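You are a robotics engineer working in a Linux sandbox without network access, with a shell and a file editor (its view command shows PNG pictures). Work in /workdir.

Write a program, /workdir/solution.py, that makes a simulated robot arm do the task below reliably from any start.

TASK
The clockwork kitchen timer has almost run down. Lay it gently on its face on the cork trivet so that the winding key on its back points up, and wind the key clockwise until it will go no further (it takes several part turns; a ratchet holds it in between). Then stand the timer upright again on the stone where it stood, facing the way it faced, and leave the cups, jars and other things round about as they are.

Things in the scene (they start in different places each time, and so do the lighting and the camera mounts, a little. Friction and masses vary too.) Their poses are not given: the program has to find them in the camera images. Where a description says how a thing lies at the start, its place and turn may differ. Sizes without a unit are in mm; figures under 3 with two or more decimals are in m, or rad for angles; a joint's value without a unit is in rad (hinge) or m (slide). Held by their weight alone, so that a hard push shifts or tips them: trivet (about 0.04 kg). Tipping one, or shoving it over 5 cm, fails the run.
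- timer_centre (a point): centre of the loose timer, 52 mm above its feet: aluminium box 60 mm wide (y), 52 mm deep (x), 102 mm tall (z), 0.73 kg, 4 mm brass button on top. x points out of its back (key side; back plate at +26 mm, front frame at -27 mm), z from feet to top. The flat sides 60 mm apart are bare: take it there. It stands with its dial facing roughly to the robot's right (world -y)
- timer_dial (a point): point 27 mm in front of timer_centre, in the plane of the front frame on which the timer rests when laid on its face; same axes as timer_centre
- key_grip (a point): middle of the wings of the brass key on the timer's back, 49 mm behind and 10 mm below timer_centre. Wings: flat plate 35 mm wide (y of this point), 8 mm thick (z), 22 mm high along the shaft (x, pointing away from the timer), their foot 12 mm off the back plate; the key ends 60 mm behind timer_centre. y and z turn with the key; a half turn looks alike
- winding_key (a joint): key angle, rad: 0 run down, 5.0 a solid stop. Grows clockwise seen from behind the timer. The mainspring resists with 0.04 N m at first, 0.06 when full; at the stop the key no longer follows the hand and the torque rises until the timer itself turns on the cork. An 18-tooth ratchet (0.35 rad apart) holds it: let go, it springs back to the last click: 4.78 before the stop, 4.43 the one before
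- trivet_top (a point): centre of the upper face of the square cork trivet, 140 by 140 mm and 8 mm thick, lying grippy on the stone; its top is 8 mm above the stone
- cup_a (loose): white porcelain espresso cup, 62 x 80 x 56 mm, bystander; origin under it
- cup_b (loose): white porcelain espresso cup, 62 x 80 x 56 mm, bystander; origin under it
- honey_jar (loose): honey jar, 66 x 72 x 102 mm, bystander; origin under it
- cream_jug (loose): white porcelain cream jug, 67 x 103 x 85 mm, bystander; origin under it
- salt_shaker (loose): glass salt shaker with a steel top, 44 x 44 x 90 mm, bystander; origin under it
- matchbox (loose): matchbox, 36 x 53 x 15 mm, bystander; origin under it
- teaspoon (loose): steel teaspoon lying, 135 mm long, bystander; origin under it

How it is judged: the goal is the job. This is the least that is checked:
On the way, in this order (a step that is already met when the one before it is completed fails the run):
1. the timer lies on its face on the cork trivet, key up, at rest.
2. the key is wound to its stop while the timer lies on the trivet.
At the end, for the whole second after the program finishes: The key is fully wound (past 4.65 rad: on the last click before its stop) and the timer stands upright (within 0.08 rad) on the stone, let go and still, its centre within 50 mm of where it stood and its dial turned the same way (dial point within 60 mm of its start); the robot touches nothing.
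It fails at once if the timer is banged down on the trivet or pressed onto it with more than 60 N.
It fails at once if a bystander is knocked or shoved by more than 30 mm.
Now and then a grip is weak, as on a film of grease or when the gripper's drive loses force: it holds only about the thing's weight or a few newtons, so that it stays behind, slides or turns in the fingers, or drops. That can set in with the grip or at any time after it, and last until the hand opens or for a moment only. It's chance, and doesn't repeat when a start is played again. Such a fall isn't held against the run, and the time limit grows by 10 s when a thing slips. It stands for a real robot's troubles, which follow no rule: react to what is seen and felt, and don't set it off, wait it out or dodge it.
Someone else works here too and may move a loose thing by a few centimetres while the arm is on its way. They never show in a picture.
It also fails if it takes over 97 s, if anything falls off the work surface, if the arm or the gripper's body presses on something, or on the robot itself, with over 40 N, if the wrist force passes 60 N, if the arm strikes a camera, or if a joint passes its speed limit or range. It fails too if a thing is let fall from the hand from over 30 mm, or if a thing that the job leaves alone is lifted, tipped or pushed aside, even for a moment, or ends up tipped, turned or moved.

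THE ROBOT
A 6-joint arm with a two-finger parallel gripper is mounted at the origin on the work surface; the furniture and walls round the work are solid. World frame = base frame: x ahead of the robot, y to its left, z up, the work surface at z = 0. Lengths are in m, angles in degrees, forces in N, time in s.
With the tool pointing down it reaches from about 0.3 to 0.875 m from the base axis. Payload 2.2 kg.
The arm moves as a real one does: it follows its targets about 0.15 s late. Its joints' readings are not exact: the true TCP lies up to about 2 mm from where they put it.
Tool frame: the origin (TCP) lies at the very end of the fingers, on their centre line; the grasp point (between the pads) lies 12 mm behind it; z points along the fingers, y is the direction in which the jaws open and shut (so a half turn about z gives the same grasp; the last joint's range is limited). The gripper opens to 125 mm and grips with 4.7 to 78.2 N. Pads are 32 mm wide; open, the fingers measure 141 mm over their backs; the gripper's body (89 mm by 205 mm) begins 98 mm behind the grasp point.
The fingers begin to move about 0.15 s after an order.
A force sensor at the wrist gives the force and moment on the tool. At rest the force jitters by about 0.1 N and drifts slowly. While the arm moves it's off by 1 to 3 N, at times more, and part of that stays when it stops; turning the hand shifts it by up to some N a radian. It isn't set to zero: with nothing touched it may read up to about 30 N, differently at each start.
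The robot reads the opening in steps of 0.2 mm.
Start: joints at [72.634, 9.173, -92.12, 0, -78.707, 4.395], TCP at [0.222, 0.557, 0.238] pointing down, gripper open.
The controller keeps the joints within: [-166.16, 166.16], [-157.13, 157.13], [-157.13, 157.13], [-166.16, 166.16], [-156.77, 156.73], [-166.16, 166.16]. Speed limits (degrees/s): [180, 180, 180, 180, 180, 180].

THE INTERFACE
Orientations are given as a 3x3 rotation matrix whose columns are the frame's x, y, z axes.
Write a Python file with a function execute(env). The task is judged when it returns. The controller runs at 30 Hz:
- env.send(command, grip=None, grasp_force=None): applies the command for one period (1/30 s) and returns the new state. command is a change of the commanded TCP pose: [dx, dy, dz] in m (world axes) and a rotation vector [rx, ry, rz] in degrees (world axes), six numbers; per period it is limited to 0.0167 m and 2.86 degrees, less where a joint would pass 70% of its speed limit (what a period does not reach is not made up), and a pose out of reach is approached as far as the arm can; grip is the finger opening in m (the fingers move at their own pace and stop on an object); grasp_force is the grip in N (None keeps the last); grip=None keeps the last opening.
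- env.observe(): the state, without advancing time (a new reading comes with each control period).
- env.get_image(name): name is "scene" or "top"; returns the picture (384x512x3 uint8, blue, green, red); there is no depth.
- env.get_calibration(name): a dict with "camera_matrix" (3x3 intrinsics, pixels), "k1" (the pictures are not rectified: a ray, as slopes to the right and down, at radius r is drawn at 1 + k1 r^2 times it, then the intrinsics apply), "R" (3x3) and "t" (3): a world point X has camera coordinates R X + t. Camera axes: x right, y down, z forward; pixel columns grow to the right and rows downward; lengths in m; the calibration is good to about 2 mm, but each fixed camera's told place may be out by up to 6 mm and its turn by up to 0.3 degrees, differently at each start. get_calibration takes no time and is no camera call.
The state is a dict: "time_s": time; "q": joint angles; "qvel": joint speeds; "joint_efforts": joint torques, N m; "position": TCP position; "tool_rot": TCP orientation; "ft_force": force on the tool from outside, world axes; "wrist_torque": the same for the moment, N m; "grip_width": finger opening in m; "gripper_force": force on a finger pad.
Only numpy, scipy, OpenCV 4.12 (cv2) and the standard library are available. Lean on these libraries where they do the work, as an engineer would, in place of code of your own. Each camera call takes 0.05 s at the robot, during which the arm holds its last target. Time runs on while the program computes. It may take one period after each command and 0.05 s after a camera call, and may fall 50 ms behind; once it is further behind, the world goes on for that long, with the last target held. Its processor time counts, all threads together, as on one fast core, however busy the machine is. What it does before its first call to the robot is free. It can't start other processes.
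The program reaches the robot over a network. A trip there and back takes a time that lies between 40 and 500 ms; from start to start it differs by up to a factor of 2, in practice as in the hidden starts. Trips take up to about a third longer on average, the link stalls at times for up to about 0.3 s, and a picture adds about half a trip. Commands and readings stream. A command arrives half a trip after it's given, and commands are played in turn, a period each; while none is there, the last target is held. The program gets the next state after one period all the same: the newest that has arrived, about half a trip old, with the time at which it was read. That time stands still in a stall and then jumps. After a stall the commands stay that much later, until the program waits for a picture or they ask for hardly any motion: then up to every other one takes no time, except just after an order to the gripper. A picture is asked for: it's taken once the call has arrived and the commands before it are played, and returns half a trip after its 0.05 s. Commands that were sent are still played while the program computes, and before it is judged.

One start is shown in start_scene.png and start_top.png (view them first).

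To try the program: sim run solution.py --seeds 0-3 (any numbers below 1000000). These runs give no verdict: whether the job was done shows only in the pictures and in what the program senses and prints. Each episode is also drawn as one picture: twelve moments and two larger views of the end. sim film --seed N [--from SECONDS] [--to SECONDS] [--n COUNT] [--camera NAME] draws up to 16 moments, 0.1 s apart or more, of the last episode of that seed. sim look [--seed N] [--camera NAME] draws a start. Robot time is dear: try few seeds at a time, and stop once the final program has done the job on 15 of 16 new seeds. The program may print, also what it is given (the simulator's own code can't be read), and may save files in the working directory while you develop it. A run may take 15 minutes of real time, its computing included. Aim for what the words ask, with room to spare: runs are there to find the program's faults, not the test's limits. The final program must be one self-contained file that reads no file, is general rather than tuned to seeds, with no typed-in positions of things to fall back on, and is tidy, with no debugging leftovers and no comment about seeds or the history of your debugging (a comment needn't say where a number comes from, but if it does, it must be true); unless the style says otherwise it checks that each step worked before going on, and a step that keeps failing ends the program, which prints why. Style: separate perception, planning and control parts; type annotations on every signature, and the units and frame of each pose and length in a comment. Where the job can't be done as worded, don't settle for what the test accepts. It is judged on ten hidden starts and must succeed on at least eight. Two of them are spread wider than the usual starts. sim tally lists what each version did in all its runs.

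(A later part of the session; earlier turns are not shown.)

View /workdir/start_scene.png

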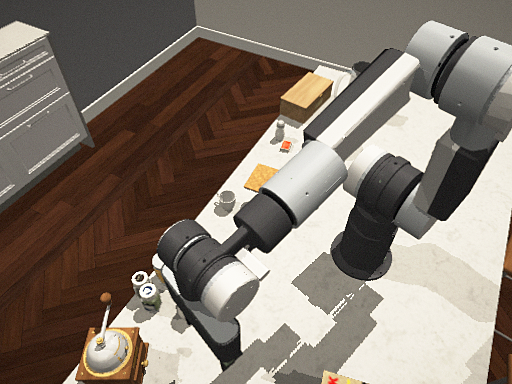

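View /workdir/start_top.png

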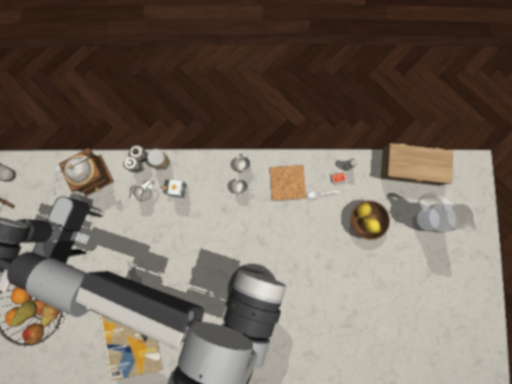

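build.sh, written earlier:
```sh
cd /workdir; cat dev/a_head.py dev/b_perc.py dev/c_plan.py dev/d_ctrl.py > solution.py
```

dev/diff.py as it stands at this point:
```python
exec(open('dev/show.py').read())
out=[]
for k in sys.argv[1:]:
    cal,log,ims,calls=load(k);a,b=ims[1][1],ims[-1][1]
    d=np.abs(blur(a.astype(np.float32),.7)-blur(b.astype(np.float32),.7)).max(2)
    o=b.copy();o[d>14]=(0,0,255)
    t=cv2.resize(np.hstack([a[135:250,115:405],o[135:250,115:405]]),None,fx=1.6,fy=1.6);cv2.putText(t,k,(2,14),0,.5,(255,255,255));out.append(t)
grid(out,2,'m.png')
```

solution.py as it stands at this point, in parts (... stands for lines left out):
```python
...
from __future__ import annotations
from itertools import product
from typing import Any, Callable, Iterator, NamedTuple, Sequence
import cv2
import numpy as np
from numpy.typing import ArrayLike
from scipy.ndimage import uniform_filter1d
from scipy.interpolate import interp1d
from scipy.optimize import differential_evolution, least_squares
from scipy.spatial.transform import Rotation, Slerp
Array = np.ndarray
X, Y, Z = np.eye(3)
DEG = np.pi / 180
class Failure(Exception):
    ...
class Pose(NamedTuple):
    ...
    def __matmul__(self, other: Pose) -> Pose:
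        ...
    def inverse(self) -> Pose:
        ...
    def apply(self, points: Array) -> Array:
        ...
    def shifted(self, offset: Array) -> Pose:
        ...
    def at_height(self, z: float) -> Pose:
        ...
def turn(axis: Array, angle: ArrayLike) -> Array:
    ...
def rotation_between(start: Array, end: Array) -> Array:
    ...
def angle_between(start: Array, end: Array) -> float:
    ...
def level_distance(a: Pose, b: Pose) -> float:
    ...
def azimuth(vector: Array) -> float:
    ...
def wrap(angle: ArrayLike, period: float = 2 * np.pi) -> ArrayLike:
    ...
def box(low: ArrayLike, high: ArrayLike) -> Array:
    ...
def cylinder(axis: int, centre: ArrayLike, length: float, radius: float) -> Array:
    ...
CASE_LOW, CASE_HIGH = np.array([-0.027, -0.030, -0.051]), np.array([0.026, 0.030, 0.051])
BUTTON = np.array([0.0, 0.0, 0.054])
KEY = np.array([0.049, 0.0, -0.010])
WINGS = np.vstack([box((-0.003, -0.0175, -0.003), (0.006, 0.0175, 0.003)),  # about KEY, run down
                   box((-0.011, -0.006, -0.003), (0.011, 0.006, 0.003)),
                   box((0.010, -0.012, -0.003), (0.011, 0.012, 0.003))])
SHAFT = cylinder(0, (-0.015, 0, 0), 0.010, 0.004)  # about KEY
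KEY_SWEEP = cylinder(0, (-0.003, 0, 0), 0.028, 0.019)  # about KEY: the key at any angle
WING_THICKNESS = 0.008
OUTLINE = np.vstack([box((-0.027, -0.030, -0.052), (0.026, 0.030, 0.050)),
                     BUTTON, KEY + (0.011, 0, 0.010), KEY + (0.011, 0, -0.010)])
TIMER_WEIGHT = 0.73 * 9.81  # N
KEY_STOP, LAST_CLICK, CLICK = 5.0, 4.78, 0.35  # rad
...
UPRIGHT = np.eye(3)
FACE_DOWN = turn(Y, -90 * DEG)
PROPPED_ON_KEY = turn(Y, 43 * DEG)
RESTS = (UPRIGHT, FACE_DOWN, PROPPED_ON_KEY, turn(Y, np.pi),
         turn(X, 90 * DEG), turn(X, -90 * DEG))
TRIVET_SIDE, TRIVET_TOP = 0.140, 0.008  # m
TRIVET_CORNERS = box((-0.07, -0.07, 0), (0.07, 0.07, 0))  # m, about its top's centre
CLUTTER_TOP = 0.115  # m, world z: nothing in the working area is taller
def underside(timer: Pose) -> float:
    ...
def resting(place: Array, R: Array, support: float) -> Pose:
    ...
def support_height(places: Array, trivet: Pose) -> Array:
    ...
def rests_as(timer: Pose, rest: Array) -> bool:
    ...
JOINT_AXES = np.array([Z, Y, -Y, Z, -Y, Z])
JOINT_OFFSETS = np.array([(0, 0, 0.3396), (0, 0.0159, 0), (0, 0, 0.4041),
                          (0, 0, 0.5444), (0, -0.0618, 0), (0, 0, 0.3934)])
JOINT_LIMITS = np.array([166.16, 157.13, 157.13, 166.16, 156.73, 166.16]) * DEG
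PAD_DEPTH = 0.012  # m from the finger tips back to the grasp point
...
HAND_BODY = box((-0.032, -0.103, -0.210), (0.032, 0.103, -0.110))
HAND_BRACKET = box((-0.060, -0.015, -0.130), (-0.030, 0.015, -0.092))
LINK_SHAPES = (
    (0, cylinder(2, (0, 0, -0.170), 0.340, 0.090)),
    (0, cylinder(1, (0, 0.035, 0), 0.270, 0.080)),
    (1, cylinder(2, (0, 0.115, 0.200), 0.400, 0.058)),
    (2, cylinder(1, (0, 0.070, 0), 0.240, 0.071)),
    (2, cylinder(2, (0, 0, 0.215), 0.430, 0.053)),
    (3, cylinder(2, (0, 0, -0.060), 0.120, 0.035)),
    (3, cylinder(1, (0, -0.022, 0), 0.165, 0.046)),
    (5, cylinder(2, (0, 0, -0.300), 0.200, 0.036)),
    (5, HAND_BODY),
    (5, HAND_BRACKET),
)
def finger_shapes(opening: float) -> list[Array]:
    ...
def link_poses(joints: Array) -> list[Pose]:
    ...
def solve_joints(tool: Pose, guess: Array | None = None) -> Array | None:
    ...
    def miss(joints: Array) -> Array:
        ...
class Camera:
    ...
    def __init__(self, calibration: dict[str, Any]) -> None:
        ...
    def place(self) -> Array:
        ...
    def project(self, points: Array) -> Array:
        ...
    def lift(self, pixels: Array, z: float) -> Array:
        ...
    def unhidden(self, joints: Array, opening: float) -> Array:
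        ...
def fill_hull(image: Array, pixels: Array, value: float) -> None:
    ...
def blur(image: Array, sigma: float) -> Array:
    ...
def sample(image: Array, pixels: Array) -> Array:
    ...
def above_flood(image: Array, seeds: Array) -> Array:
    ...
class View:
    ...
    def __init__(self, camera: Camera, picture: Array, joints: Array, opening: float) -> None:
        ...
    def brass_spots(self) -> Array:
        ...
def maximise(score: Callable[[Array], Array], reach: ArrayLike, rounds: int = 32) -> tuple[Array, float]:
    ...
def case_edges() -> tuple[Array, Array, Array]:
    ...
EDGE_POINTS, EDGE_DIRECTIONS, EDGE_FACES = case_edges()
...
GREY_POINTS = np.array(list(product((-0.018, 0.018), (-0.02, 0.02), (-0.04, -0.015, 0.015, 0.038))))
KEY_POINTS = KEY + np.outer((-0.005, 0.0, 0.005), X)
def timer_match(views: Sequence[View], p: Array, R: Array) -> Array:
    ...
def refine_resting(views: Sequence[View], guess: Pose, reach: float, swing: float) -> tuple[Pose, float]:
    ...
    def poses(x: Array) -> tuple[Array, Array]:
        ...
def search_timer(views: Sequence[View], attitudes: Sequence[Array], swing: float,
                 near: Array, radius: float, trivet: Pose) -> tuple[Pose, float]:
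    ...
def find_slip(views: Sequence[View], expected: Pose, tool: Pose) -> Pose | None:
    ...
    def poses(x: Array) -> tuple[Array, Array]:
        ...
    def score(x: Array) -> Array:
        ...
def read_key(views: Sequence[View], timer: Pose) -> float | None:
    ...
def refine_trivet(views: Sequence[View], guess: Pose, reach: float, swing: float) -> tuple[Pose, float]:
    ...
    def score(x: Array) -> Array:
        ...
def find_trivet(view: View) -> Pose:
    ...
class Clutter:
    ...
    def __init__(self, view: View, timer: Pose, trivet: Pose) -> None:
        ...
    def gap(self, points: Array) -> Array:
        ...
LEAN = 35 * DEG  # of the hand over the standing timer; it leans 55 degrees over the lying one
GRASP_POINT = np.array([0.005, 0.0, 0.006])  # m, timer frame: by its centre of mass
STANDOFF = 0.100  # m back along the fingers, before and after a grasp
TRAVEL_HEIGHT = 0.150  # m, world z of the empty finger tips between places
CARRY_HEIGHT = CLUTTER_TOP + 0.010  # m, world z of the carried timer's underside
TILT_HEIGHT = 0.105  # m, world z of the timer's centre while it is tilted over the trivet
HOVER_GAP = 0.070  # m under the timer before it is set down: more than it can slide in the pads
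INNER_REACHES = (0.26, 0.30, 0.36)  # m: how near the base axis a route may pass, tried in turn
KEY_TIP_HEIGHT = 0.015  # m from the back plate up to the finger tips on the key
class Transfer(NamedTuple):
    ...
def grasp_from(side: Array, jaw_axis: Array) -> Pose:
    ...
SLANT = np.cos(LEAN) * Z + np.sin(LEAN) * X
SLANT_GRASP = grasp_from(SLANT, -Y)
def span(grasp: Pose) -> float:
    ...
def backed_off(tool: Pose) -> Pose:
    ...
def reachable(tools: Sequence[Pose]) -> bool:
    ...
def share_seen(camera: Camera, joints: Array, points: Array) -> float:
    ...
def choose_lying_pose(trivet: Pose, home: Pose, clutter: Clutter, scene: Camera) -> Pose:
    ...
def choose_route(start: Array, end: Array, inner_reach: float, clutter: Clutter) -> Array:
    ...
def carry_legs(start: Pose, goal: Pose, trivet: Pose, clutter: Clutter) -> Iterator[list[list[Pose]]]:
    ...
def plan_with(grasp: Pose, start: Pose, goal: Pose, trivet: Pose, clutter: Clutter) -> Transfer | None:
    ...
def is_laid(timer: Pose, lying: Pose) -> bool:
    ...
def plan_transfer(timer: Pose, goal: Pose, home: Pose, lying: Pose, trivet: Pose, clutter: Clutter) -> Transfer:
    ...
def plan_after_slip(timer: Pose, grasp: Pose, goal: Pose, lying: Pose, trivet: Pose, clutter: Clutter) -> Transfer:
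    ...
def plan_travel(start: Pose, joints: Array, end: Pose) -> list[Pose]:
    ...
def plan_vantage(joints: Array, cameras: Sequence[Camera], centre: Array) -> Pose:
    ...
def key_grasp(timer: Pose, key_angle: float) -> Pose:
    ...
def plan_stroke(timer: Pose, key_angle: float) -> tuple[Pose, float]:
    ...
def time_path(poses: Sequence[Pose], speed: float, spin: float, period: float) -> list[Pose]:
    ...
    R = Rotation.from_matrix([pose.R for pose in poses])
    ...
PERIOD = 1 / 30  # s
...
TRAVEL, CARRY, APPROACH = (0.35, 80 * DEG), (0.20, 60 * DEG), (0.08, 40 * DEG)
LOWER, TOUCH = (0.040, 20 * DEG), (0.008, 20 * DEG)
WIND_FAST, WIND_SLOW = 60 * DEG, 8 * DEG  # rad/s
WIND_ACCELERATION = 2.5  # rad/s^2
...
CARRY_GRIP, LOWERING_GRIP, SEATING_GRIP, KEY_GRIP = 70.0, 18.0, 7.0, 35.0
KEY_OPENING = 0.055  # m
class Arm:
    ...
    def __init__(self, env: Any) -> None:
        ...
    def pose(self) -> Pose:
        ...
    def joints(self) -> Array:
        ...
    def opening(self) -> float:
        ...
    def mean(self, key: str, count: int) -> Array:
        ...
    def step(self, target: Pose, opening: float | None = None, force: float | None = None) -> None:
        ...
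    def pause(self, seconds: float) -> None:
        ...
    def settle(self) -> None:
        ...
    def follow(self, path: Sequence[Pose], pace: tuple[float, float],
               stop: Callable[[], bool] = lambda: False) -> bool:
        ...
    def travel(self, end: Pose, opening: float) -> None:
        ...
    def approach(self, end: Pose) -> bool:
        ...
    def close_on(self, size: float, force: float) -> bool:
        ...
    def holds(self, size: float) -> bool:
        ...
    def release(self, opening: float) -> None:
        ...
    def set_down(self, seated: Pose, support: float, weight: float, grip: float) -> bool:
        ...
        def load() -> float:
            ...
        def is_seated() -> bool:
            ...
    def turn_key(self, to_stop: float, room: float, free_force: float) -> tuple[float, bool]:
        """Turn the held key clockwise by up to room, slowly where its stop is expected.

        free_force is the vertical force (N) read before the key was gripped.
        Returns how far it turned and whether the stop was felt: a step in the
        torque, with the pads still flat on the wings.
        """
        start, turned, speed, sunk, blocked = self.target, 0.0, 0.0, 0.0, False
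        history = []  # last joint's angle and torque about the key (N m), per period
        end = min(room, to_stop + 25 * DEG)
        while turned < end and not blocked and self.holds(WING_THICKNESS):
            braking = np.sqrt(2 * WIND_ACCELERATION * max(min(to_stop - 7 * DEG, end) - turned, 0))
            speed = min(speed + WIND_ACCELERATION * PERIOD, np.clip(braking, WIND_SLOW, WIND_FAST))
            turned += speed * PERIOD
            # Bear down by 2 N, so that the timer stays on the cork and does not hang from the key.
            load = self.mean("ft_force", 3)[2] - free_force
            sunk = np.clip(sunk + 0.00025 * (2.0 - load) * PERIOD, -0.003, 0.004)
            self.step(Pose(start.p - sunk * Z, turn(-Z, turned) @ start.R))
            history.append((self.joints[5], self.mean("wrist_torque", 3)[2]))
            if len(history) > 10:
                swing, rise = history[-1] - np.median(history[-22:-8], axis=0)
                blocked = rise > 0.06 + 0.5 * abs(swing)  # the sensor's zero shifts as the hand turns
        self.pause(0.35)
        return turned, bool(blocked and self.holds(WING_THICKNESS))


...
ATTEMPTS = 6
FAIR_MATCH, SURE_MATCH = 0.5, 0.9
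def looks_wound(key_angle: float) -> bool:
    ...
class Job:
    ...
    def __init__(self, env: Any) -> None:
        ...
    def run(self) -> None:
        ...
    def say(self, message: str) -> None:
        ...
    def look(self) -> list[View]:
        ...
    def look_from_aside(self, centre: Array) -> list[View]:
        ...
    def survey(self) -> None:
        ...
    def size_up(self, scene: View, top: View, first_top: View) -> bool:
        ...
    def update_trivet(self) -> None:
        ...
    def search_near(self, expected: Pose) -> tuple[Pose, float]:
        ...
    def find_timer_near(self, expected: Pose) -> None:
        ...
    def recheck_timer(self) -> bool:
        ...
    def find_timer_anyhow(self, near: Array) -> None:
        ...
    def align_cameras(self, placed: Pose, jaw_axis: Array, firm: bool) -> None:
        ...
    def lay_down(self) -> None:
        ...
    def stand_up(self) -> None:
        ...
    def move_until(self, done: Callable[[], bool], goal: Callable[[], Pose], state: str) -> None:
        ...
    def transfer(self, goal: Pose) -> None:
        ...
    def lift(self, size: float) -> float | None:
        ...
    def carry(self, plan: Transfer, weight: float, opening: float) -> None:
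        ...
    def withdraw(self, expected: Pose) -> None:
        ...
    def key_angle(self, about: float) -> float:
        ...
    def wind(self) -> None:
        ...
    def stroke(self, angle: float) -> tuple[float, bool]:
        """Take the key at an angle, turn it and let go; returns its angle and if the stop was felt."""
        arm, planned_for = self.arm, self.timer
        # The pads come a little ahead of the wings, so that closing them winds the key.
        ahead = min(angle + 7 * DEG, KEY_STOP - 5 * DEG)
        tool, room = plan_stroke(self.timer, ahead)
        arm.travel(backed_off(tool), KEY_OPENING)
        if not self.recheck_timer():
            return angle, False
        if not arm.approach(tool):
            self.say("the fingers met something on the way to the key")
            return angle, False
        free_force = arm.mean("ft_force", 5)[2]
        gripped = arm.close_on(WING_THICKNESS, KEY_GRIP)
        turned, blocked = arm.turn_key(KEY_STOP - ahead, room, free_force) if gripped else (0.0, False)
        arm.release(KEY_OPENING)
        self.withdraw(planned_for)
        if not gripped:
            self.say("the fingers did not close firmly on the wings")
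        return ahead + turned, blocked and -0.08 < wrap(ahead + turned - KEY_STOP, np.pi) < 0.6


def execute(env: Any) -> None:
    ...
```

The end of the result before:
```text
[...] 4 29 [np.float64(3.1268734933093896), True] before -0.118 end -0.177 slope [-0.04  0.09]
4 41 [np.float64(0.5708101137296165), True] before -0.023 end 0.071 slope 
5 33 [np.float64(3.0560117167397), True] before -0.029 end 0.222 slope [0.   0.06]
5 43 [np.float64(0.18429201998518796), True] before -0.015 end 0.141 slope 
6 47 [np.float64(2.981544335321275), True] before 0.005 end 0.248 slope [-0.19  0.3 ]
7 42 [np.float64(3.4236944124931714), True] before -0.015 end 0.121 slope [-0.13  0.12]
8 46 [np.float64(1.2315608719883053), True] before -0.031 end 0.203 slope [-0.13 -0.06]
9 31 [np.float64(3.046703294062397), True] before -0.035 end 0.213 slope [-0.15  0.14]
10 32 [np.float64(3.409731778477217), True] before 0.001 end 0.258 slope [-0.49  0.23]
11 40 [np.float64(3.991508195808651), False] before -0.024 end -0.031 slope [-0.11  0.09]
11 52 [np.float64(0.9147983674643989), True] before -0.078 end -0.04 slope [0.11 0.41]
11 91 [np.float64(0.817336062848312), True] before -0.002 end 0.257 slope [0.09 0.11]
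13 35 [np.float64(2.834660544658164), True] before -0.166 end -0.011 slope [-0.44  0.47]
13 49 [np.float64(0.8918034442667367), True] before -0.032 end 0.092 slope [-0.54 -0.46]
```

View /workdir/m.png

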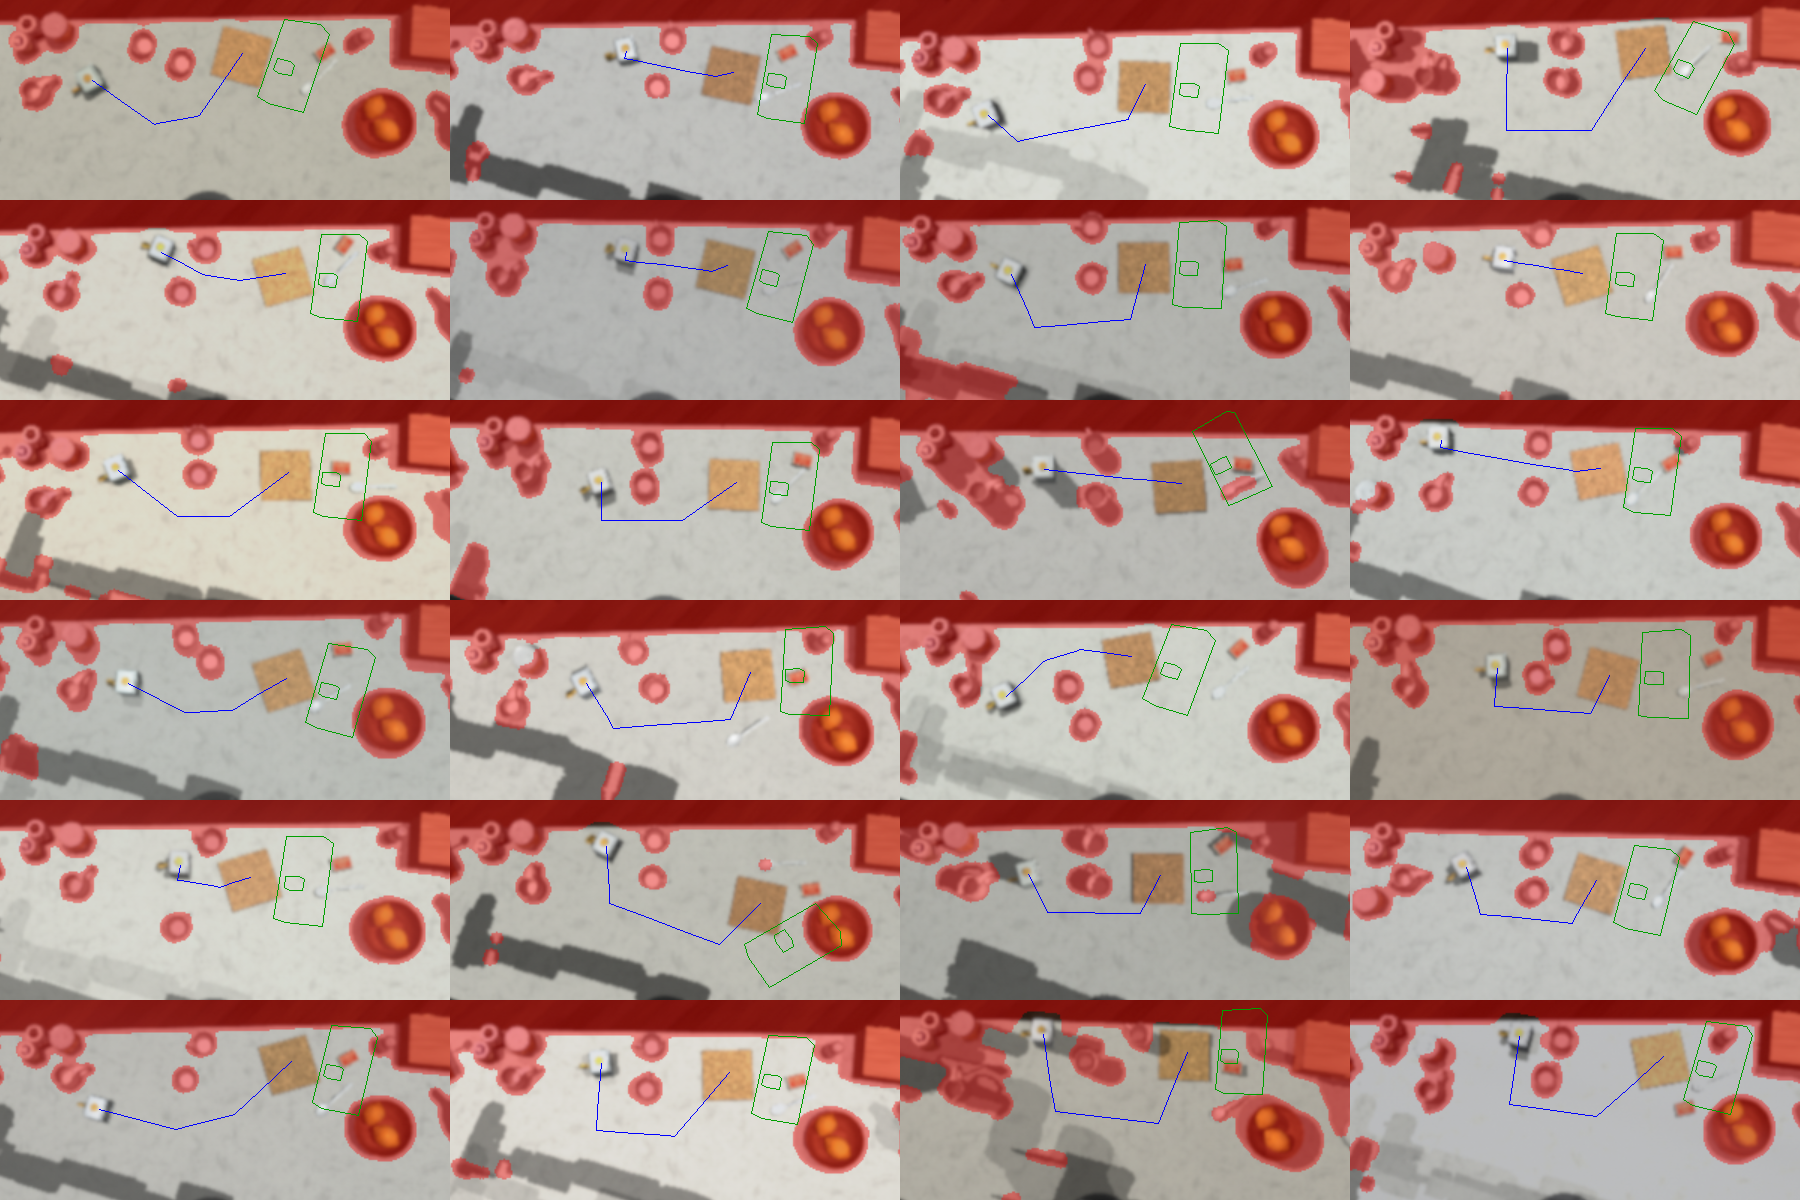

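```bash
cd /workdir; python3 - <<'E'
exec(open('/workdir/dev/ed.py').read())
edit(D,"0.06 + 0.5 * abs(swing)","0.045 + 0.5 * abs(swing)","KEY_STOP - 5 * DEG","KEY_STOP - 10 * DEG")
E
sh dev/build.sh; mk(){ (cat dev/run.py; echo "FAULT=loosen($2)") > dev/f_$1.py; }
mk f "(1,lambda r,t:r['gripper_force']<25 and t>3,3,.001),(3,lambda r,t:r['tool_rot'][1][2]<0.4,3,.001)"
mk h "(1,lambda r,t:r['position'][1]<0.12,14,.002)"
mk i "(3,lambda r,t:r['position'][1]>-0.05,14,.002)"
sim run dev/f_f.py --seeds 11; sim run dev/f_h.py --seeds 13; sim run dev/f_i.py --seeds 14; python3 dev/diff.py 14 15 16
```

View /workdir/m.png

```text
seed 11: ran (66.81 s, 1.54 s of it while the program computed)
  peaks (forces smoothed over 0.04 s; joint_speed as a share of its limit): {'wrist_N': 14.84, 'joint_speed': 0.55}
  printed:
         0.3 search_timer [444 175  52] up[0. 0. 1.] y-179 2.22
         3.6 search_timer [445 174  52] up[0. 0. 1.] y-177 1.59
         8.0 lift 7.10
        11.7 find_slip None
        15.3 find_slip None
       FAULT at 15.6 [ 0.4087 -0.1787  0.1031]
        26.7 search_timer [ 410 -197   35] up[1. 0. 0.] y-154 1.74
       align [-1.8 15.   0. ] seat z 0.0 False
     26.7 s  the timer is laid on the trivet
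        26.7 read_key 1.33
        29.1 search_timer [ 414 -195   35] up[1. 0. 0.] y-155 1.75
        37.7 turn_key 3.66 True to_stop 3.55
        40.0 search_timer [ 412 -194   35] up[1. 0. 0.] y-158 1.78
        40.0 read_key 1.61
     40.0 s  the key reads 4.75 rad, and its stop was felt
        44.1 search_timer [ 413 -194   35] up[1. 0. 0.] y-158 1.70
        48.3 lift 6.66
       FAULT at 49.6 [ 0.409  -0.1905  0.1059]
        51.7 find_slip None
        55.9 find_slip None
        62.4 search_timer [447 165  52] up[0. 0. 1.] y-176 1.36
       align [ 2.1 10.1  0. ] seat z 1.6 False
     62.4 s  the timer is standing in its place
       END 62.4
    rec 14
seed 11 drawn, picture: /workdir/pics/film_42_11.png
1 run
seed 13: ran (90.02 s, 1.89 s of it while the program computed)
  peaks (forces smoothed over 0.04 s; joint_speed as a share of its limit): {'wrist_N': 15.75, 'joint_speed': 0.56}; upsets: ['trivet was moved 32 mm at 9.8 s']
  printed:
         0.3 search_timer [384 221  52] up[0. 0. 1.] y174 1.51
         3.4 search_timer [385 221  52] up[0. 0. 1.] y175 2.63
         7.6 lift 6.25
       FAULT at 9.2 [0.327  0.1142 0.1754]
     10.0 s  the timer fell out of the hand
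     13.0 s  the trivet has moved
        13.0 search_timer [195  90  30] up[ 0. -1.  0.] y160 2.50
        15.6 search_timer [196  90  30] up[ 0. -1.  0.] y159 1.89
        19.6 lift 6.36
        23.5 find_slip None
        26.9 find_slip None
        32.8 search_timer [ 415 -209   35] up[1. 0. 0.] y69 3.78
       align [ 2.2 -1.8  0. ] seat z 1.5 True
        35.9 search_timer [ 417 -212   35] up[1. 0. 0.] y66 2.05
        40.2 lift 6.28
        43.3 find_slip None
        49.7 search_timer [ 418 -216   35] up[1. 0. 0.] y163 1.40
       align [0.5 4.6 0. ] seat z -5.4 True
     49.7 s  the timer is laid on the trivet
        49.7 read_key 1.19
        51.5 search_timer [ 419 -212   35] up[1. 0. 0.] y166 1.35
        60.5 turn_key 3.84 True to_stop 3.69
        62.8 search_timer [ 423 -200   35] up[1. 0. 0.] y142 1.34
        62.8 read_key 1.54
     62.8 s  the key reads 4.68 rad, and its stop was felt
        67.1 search_timer [ 425 -201   35] up[1. 0. 0.] y140 3.13
        71.2 lift 6.58
        74.3 find_slip None
        78.8 find_slip None
        85.9 search_timer [393 226  52] up[0. 0. 1.] y172 1.64
       align [-5.  -3.3  0. ] seat z -8.0 True
     85.9 s  the timer is standing in its place
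       END 85.9
    rec 15
seed 13 drawn, picture: /workdir/pics/film_43_13.png
1 run
seed 14: ran (55.09 s, 1.52 s of it while the program computed)
  peaks (forces smoothed over 0.04 s; joint_speed as a share of its limit): {'wrist_N': 10.29, 'joint_speed': 0.52}
  printed:
         0.3 search_timer [412 199  52] up[0. 0. 1.] y-152 2.22
         3.4 search_timer [411 199  52] up[0. 0. 1.] y-153 1.53
         7.5 lift 7.77
        12.1 find_slip None
        15.4 find_slip None
        21.6 search_timer [ 434 -224   35] up[1. 0. 0.] y174 2.01
       align [ 0.2 -6.1  0. ] seat z 2.0 True
     21.6 s  the timer is laid on the trivet
        21.6 read_key 1.95
        24.1 search_timer [ 434 -230   35] up[1. 0. 0.] y174 1.28
        32.2 turn_key 3.02 True to_stop 2.92
        34.3 search_timer [ 434 -228   35] up[1. 0. 0.] y172 1.36
        34.3 read_key 1.61
     34.3 s  the key reads 4.75 rad, and its stop was felt
        38.4 search_timer [ 434 -227   35] up[1. 0. 0.] y172 2.08
        42.5 lift 7.78
        45.6 find_slip None
       FAULT at 47.9 [ 0.3066 -0.0493  0.1749]
     48.6 s  the timer fell out of the hand
        51.2 search_timer [189  18  30] up[ 0. -1.  0.] y-178 1.71
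    Stopped: the timer rests where the hand cannot take it.
       END 51.2
    rec 16
seed 14 drawn, picture: /workdir/pics/film_44_14.png
1 run
```

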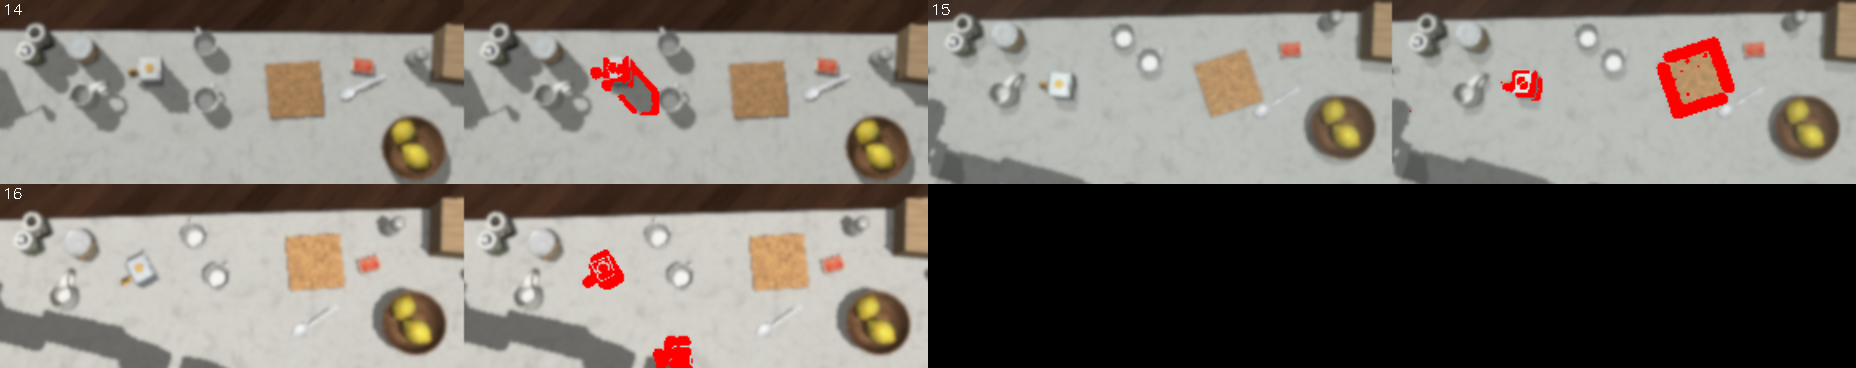

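```bash
cd /workdir; python3 - <<'E'
exec(open('dev/show.py').read())
rows=[]
for k,t0,t1 in((15,54,62),(14,31,39),(16,26,33.5)):
    cal,log,ims,calls=load(k);L=[s for s in log if t0<s['time_s']<t1];g=lambda k:np.array([s[k] for s in L]);F=g('ft_force');T=g('wrist_torque')
    plot(g('time_s'),[(f'{k} F',F-F[0],(-15,15))],'t.png',600,230);a=cv2.imread('t.png')
    plot(g('time_s'),[('Tz, J6 speed/300',np.c_[T[:,2]-T[0,2],g('qvel')[:,5]/300],(-.4,.5))],'t.png',600,230);b=cv2.imread('t.png')
    plot(g('time_s'),[('z mm-70, width',np.c_[g('position')[:,2]*1000-70,g('grip_width')*1000],(0,16))],'t.png',600,230);rows.append(np.hstack([a,b,cv2.imread('t.png')]))
cal,log,ims,calls=load(15);o=[]
for name,n,t,a,r in calls:
    if name=='search_timer' and 49<t<68:
        v,im=views(cal,ims,n);p=Pose(*r[0]);ks=[read_key([x],p) for x in v];print(t,ks);o+=[tile(im[i],v[i],p,ks[i]) for i in(0,1)]
cv2.imwrite('y.png',np.vstack(rows+[np.hstack(o)[:,:1800]]))
E
```

View /workdir/y.png

```text
49.7417 [1.2566370614359172, None]
51.4583 [1.3264502315156905, None]
62.7667 [1.53588974175501, None]
67.0667 [1.53588974175501, 1.6057029118347832]
```

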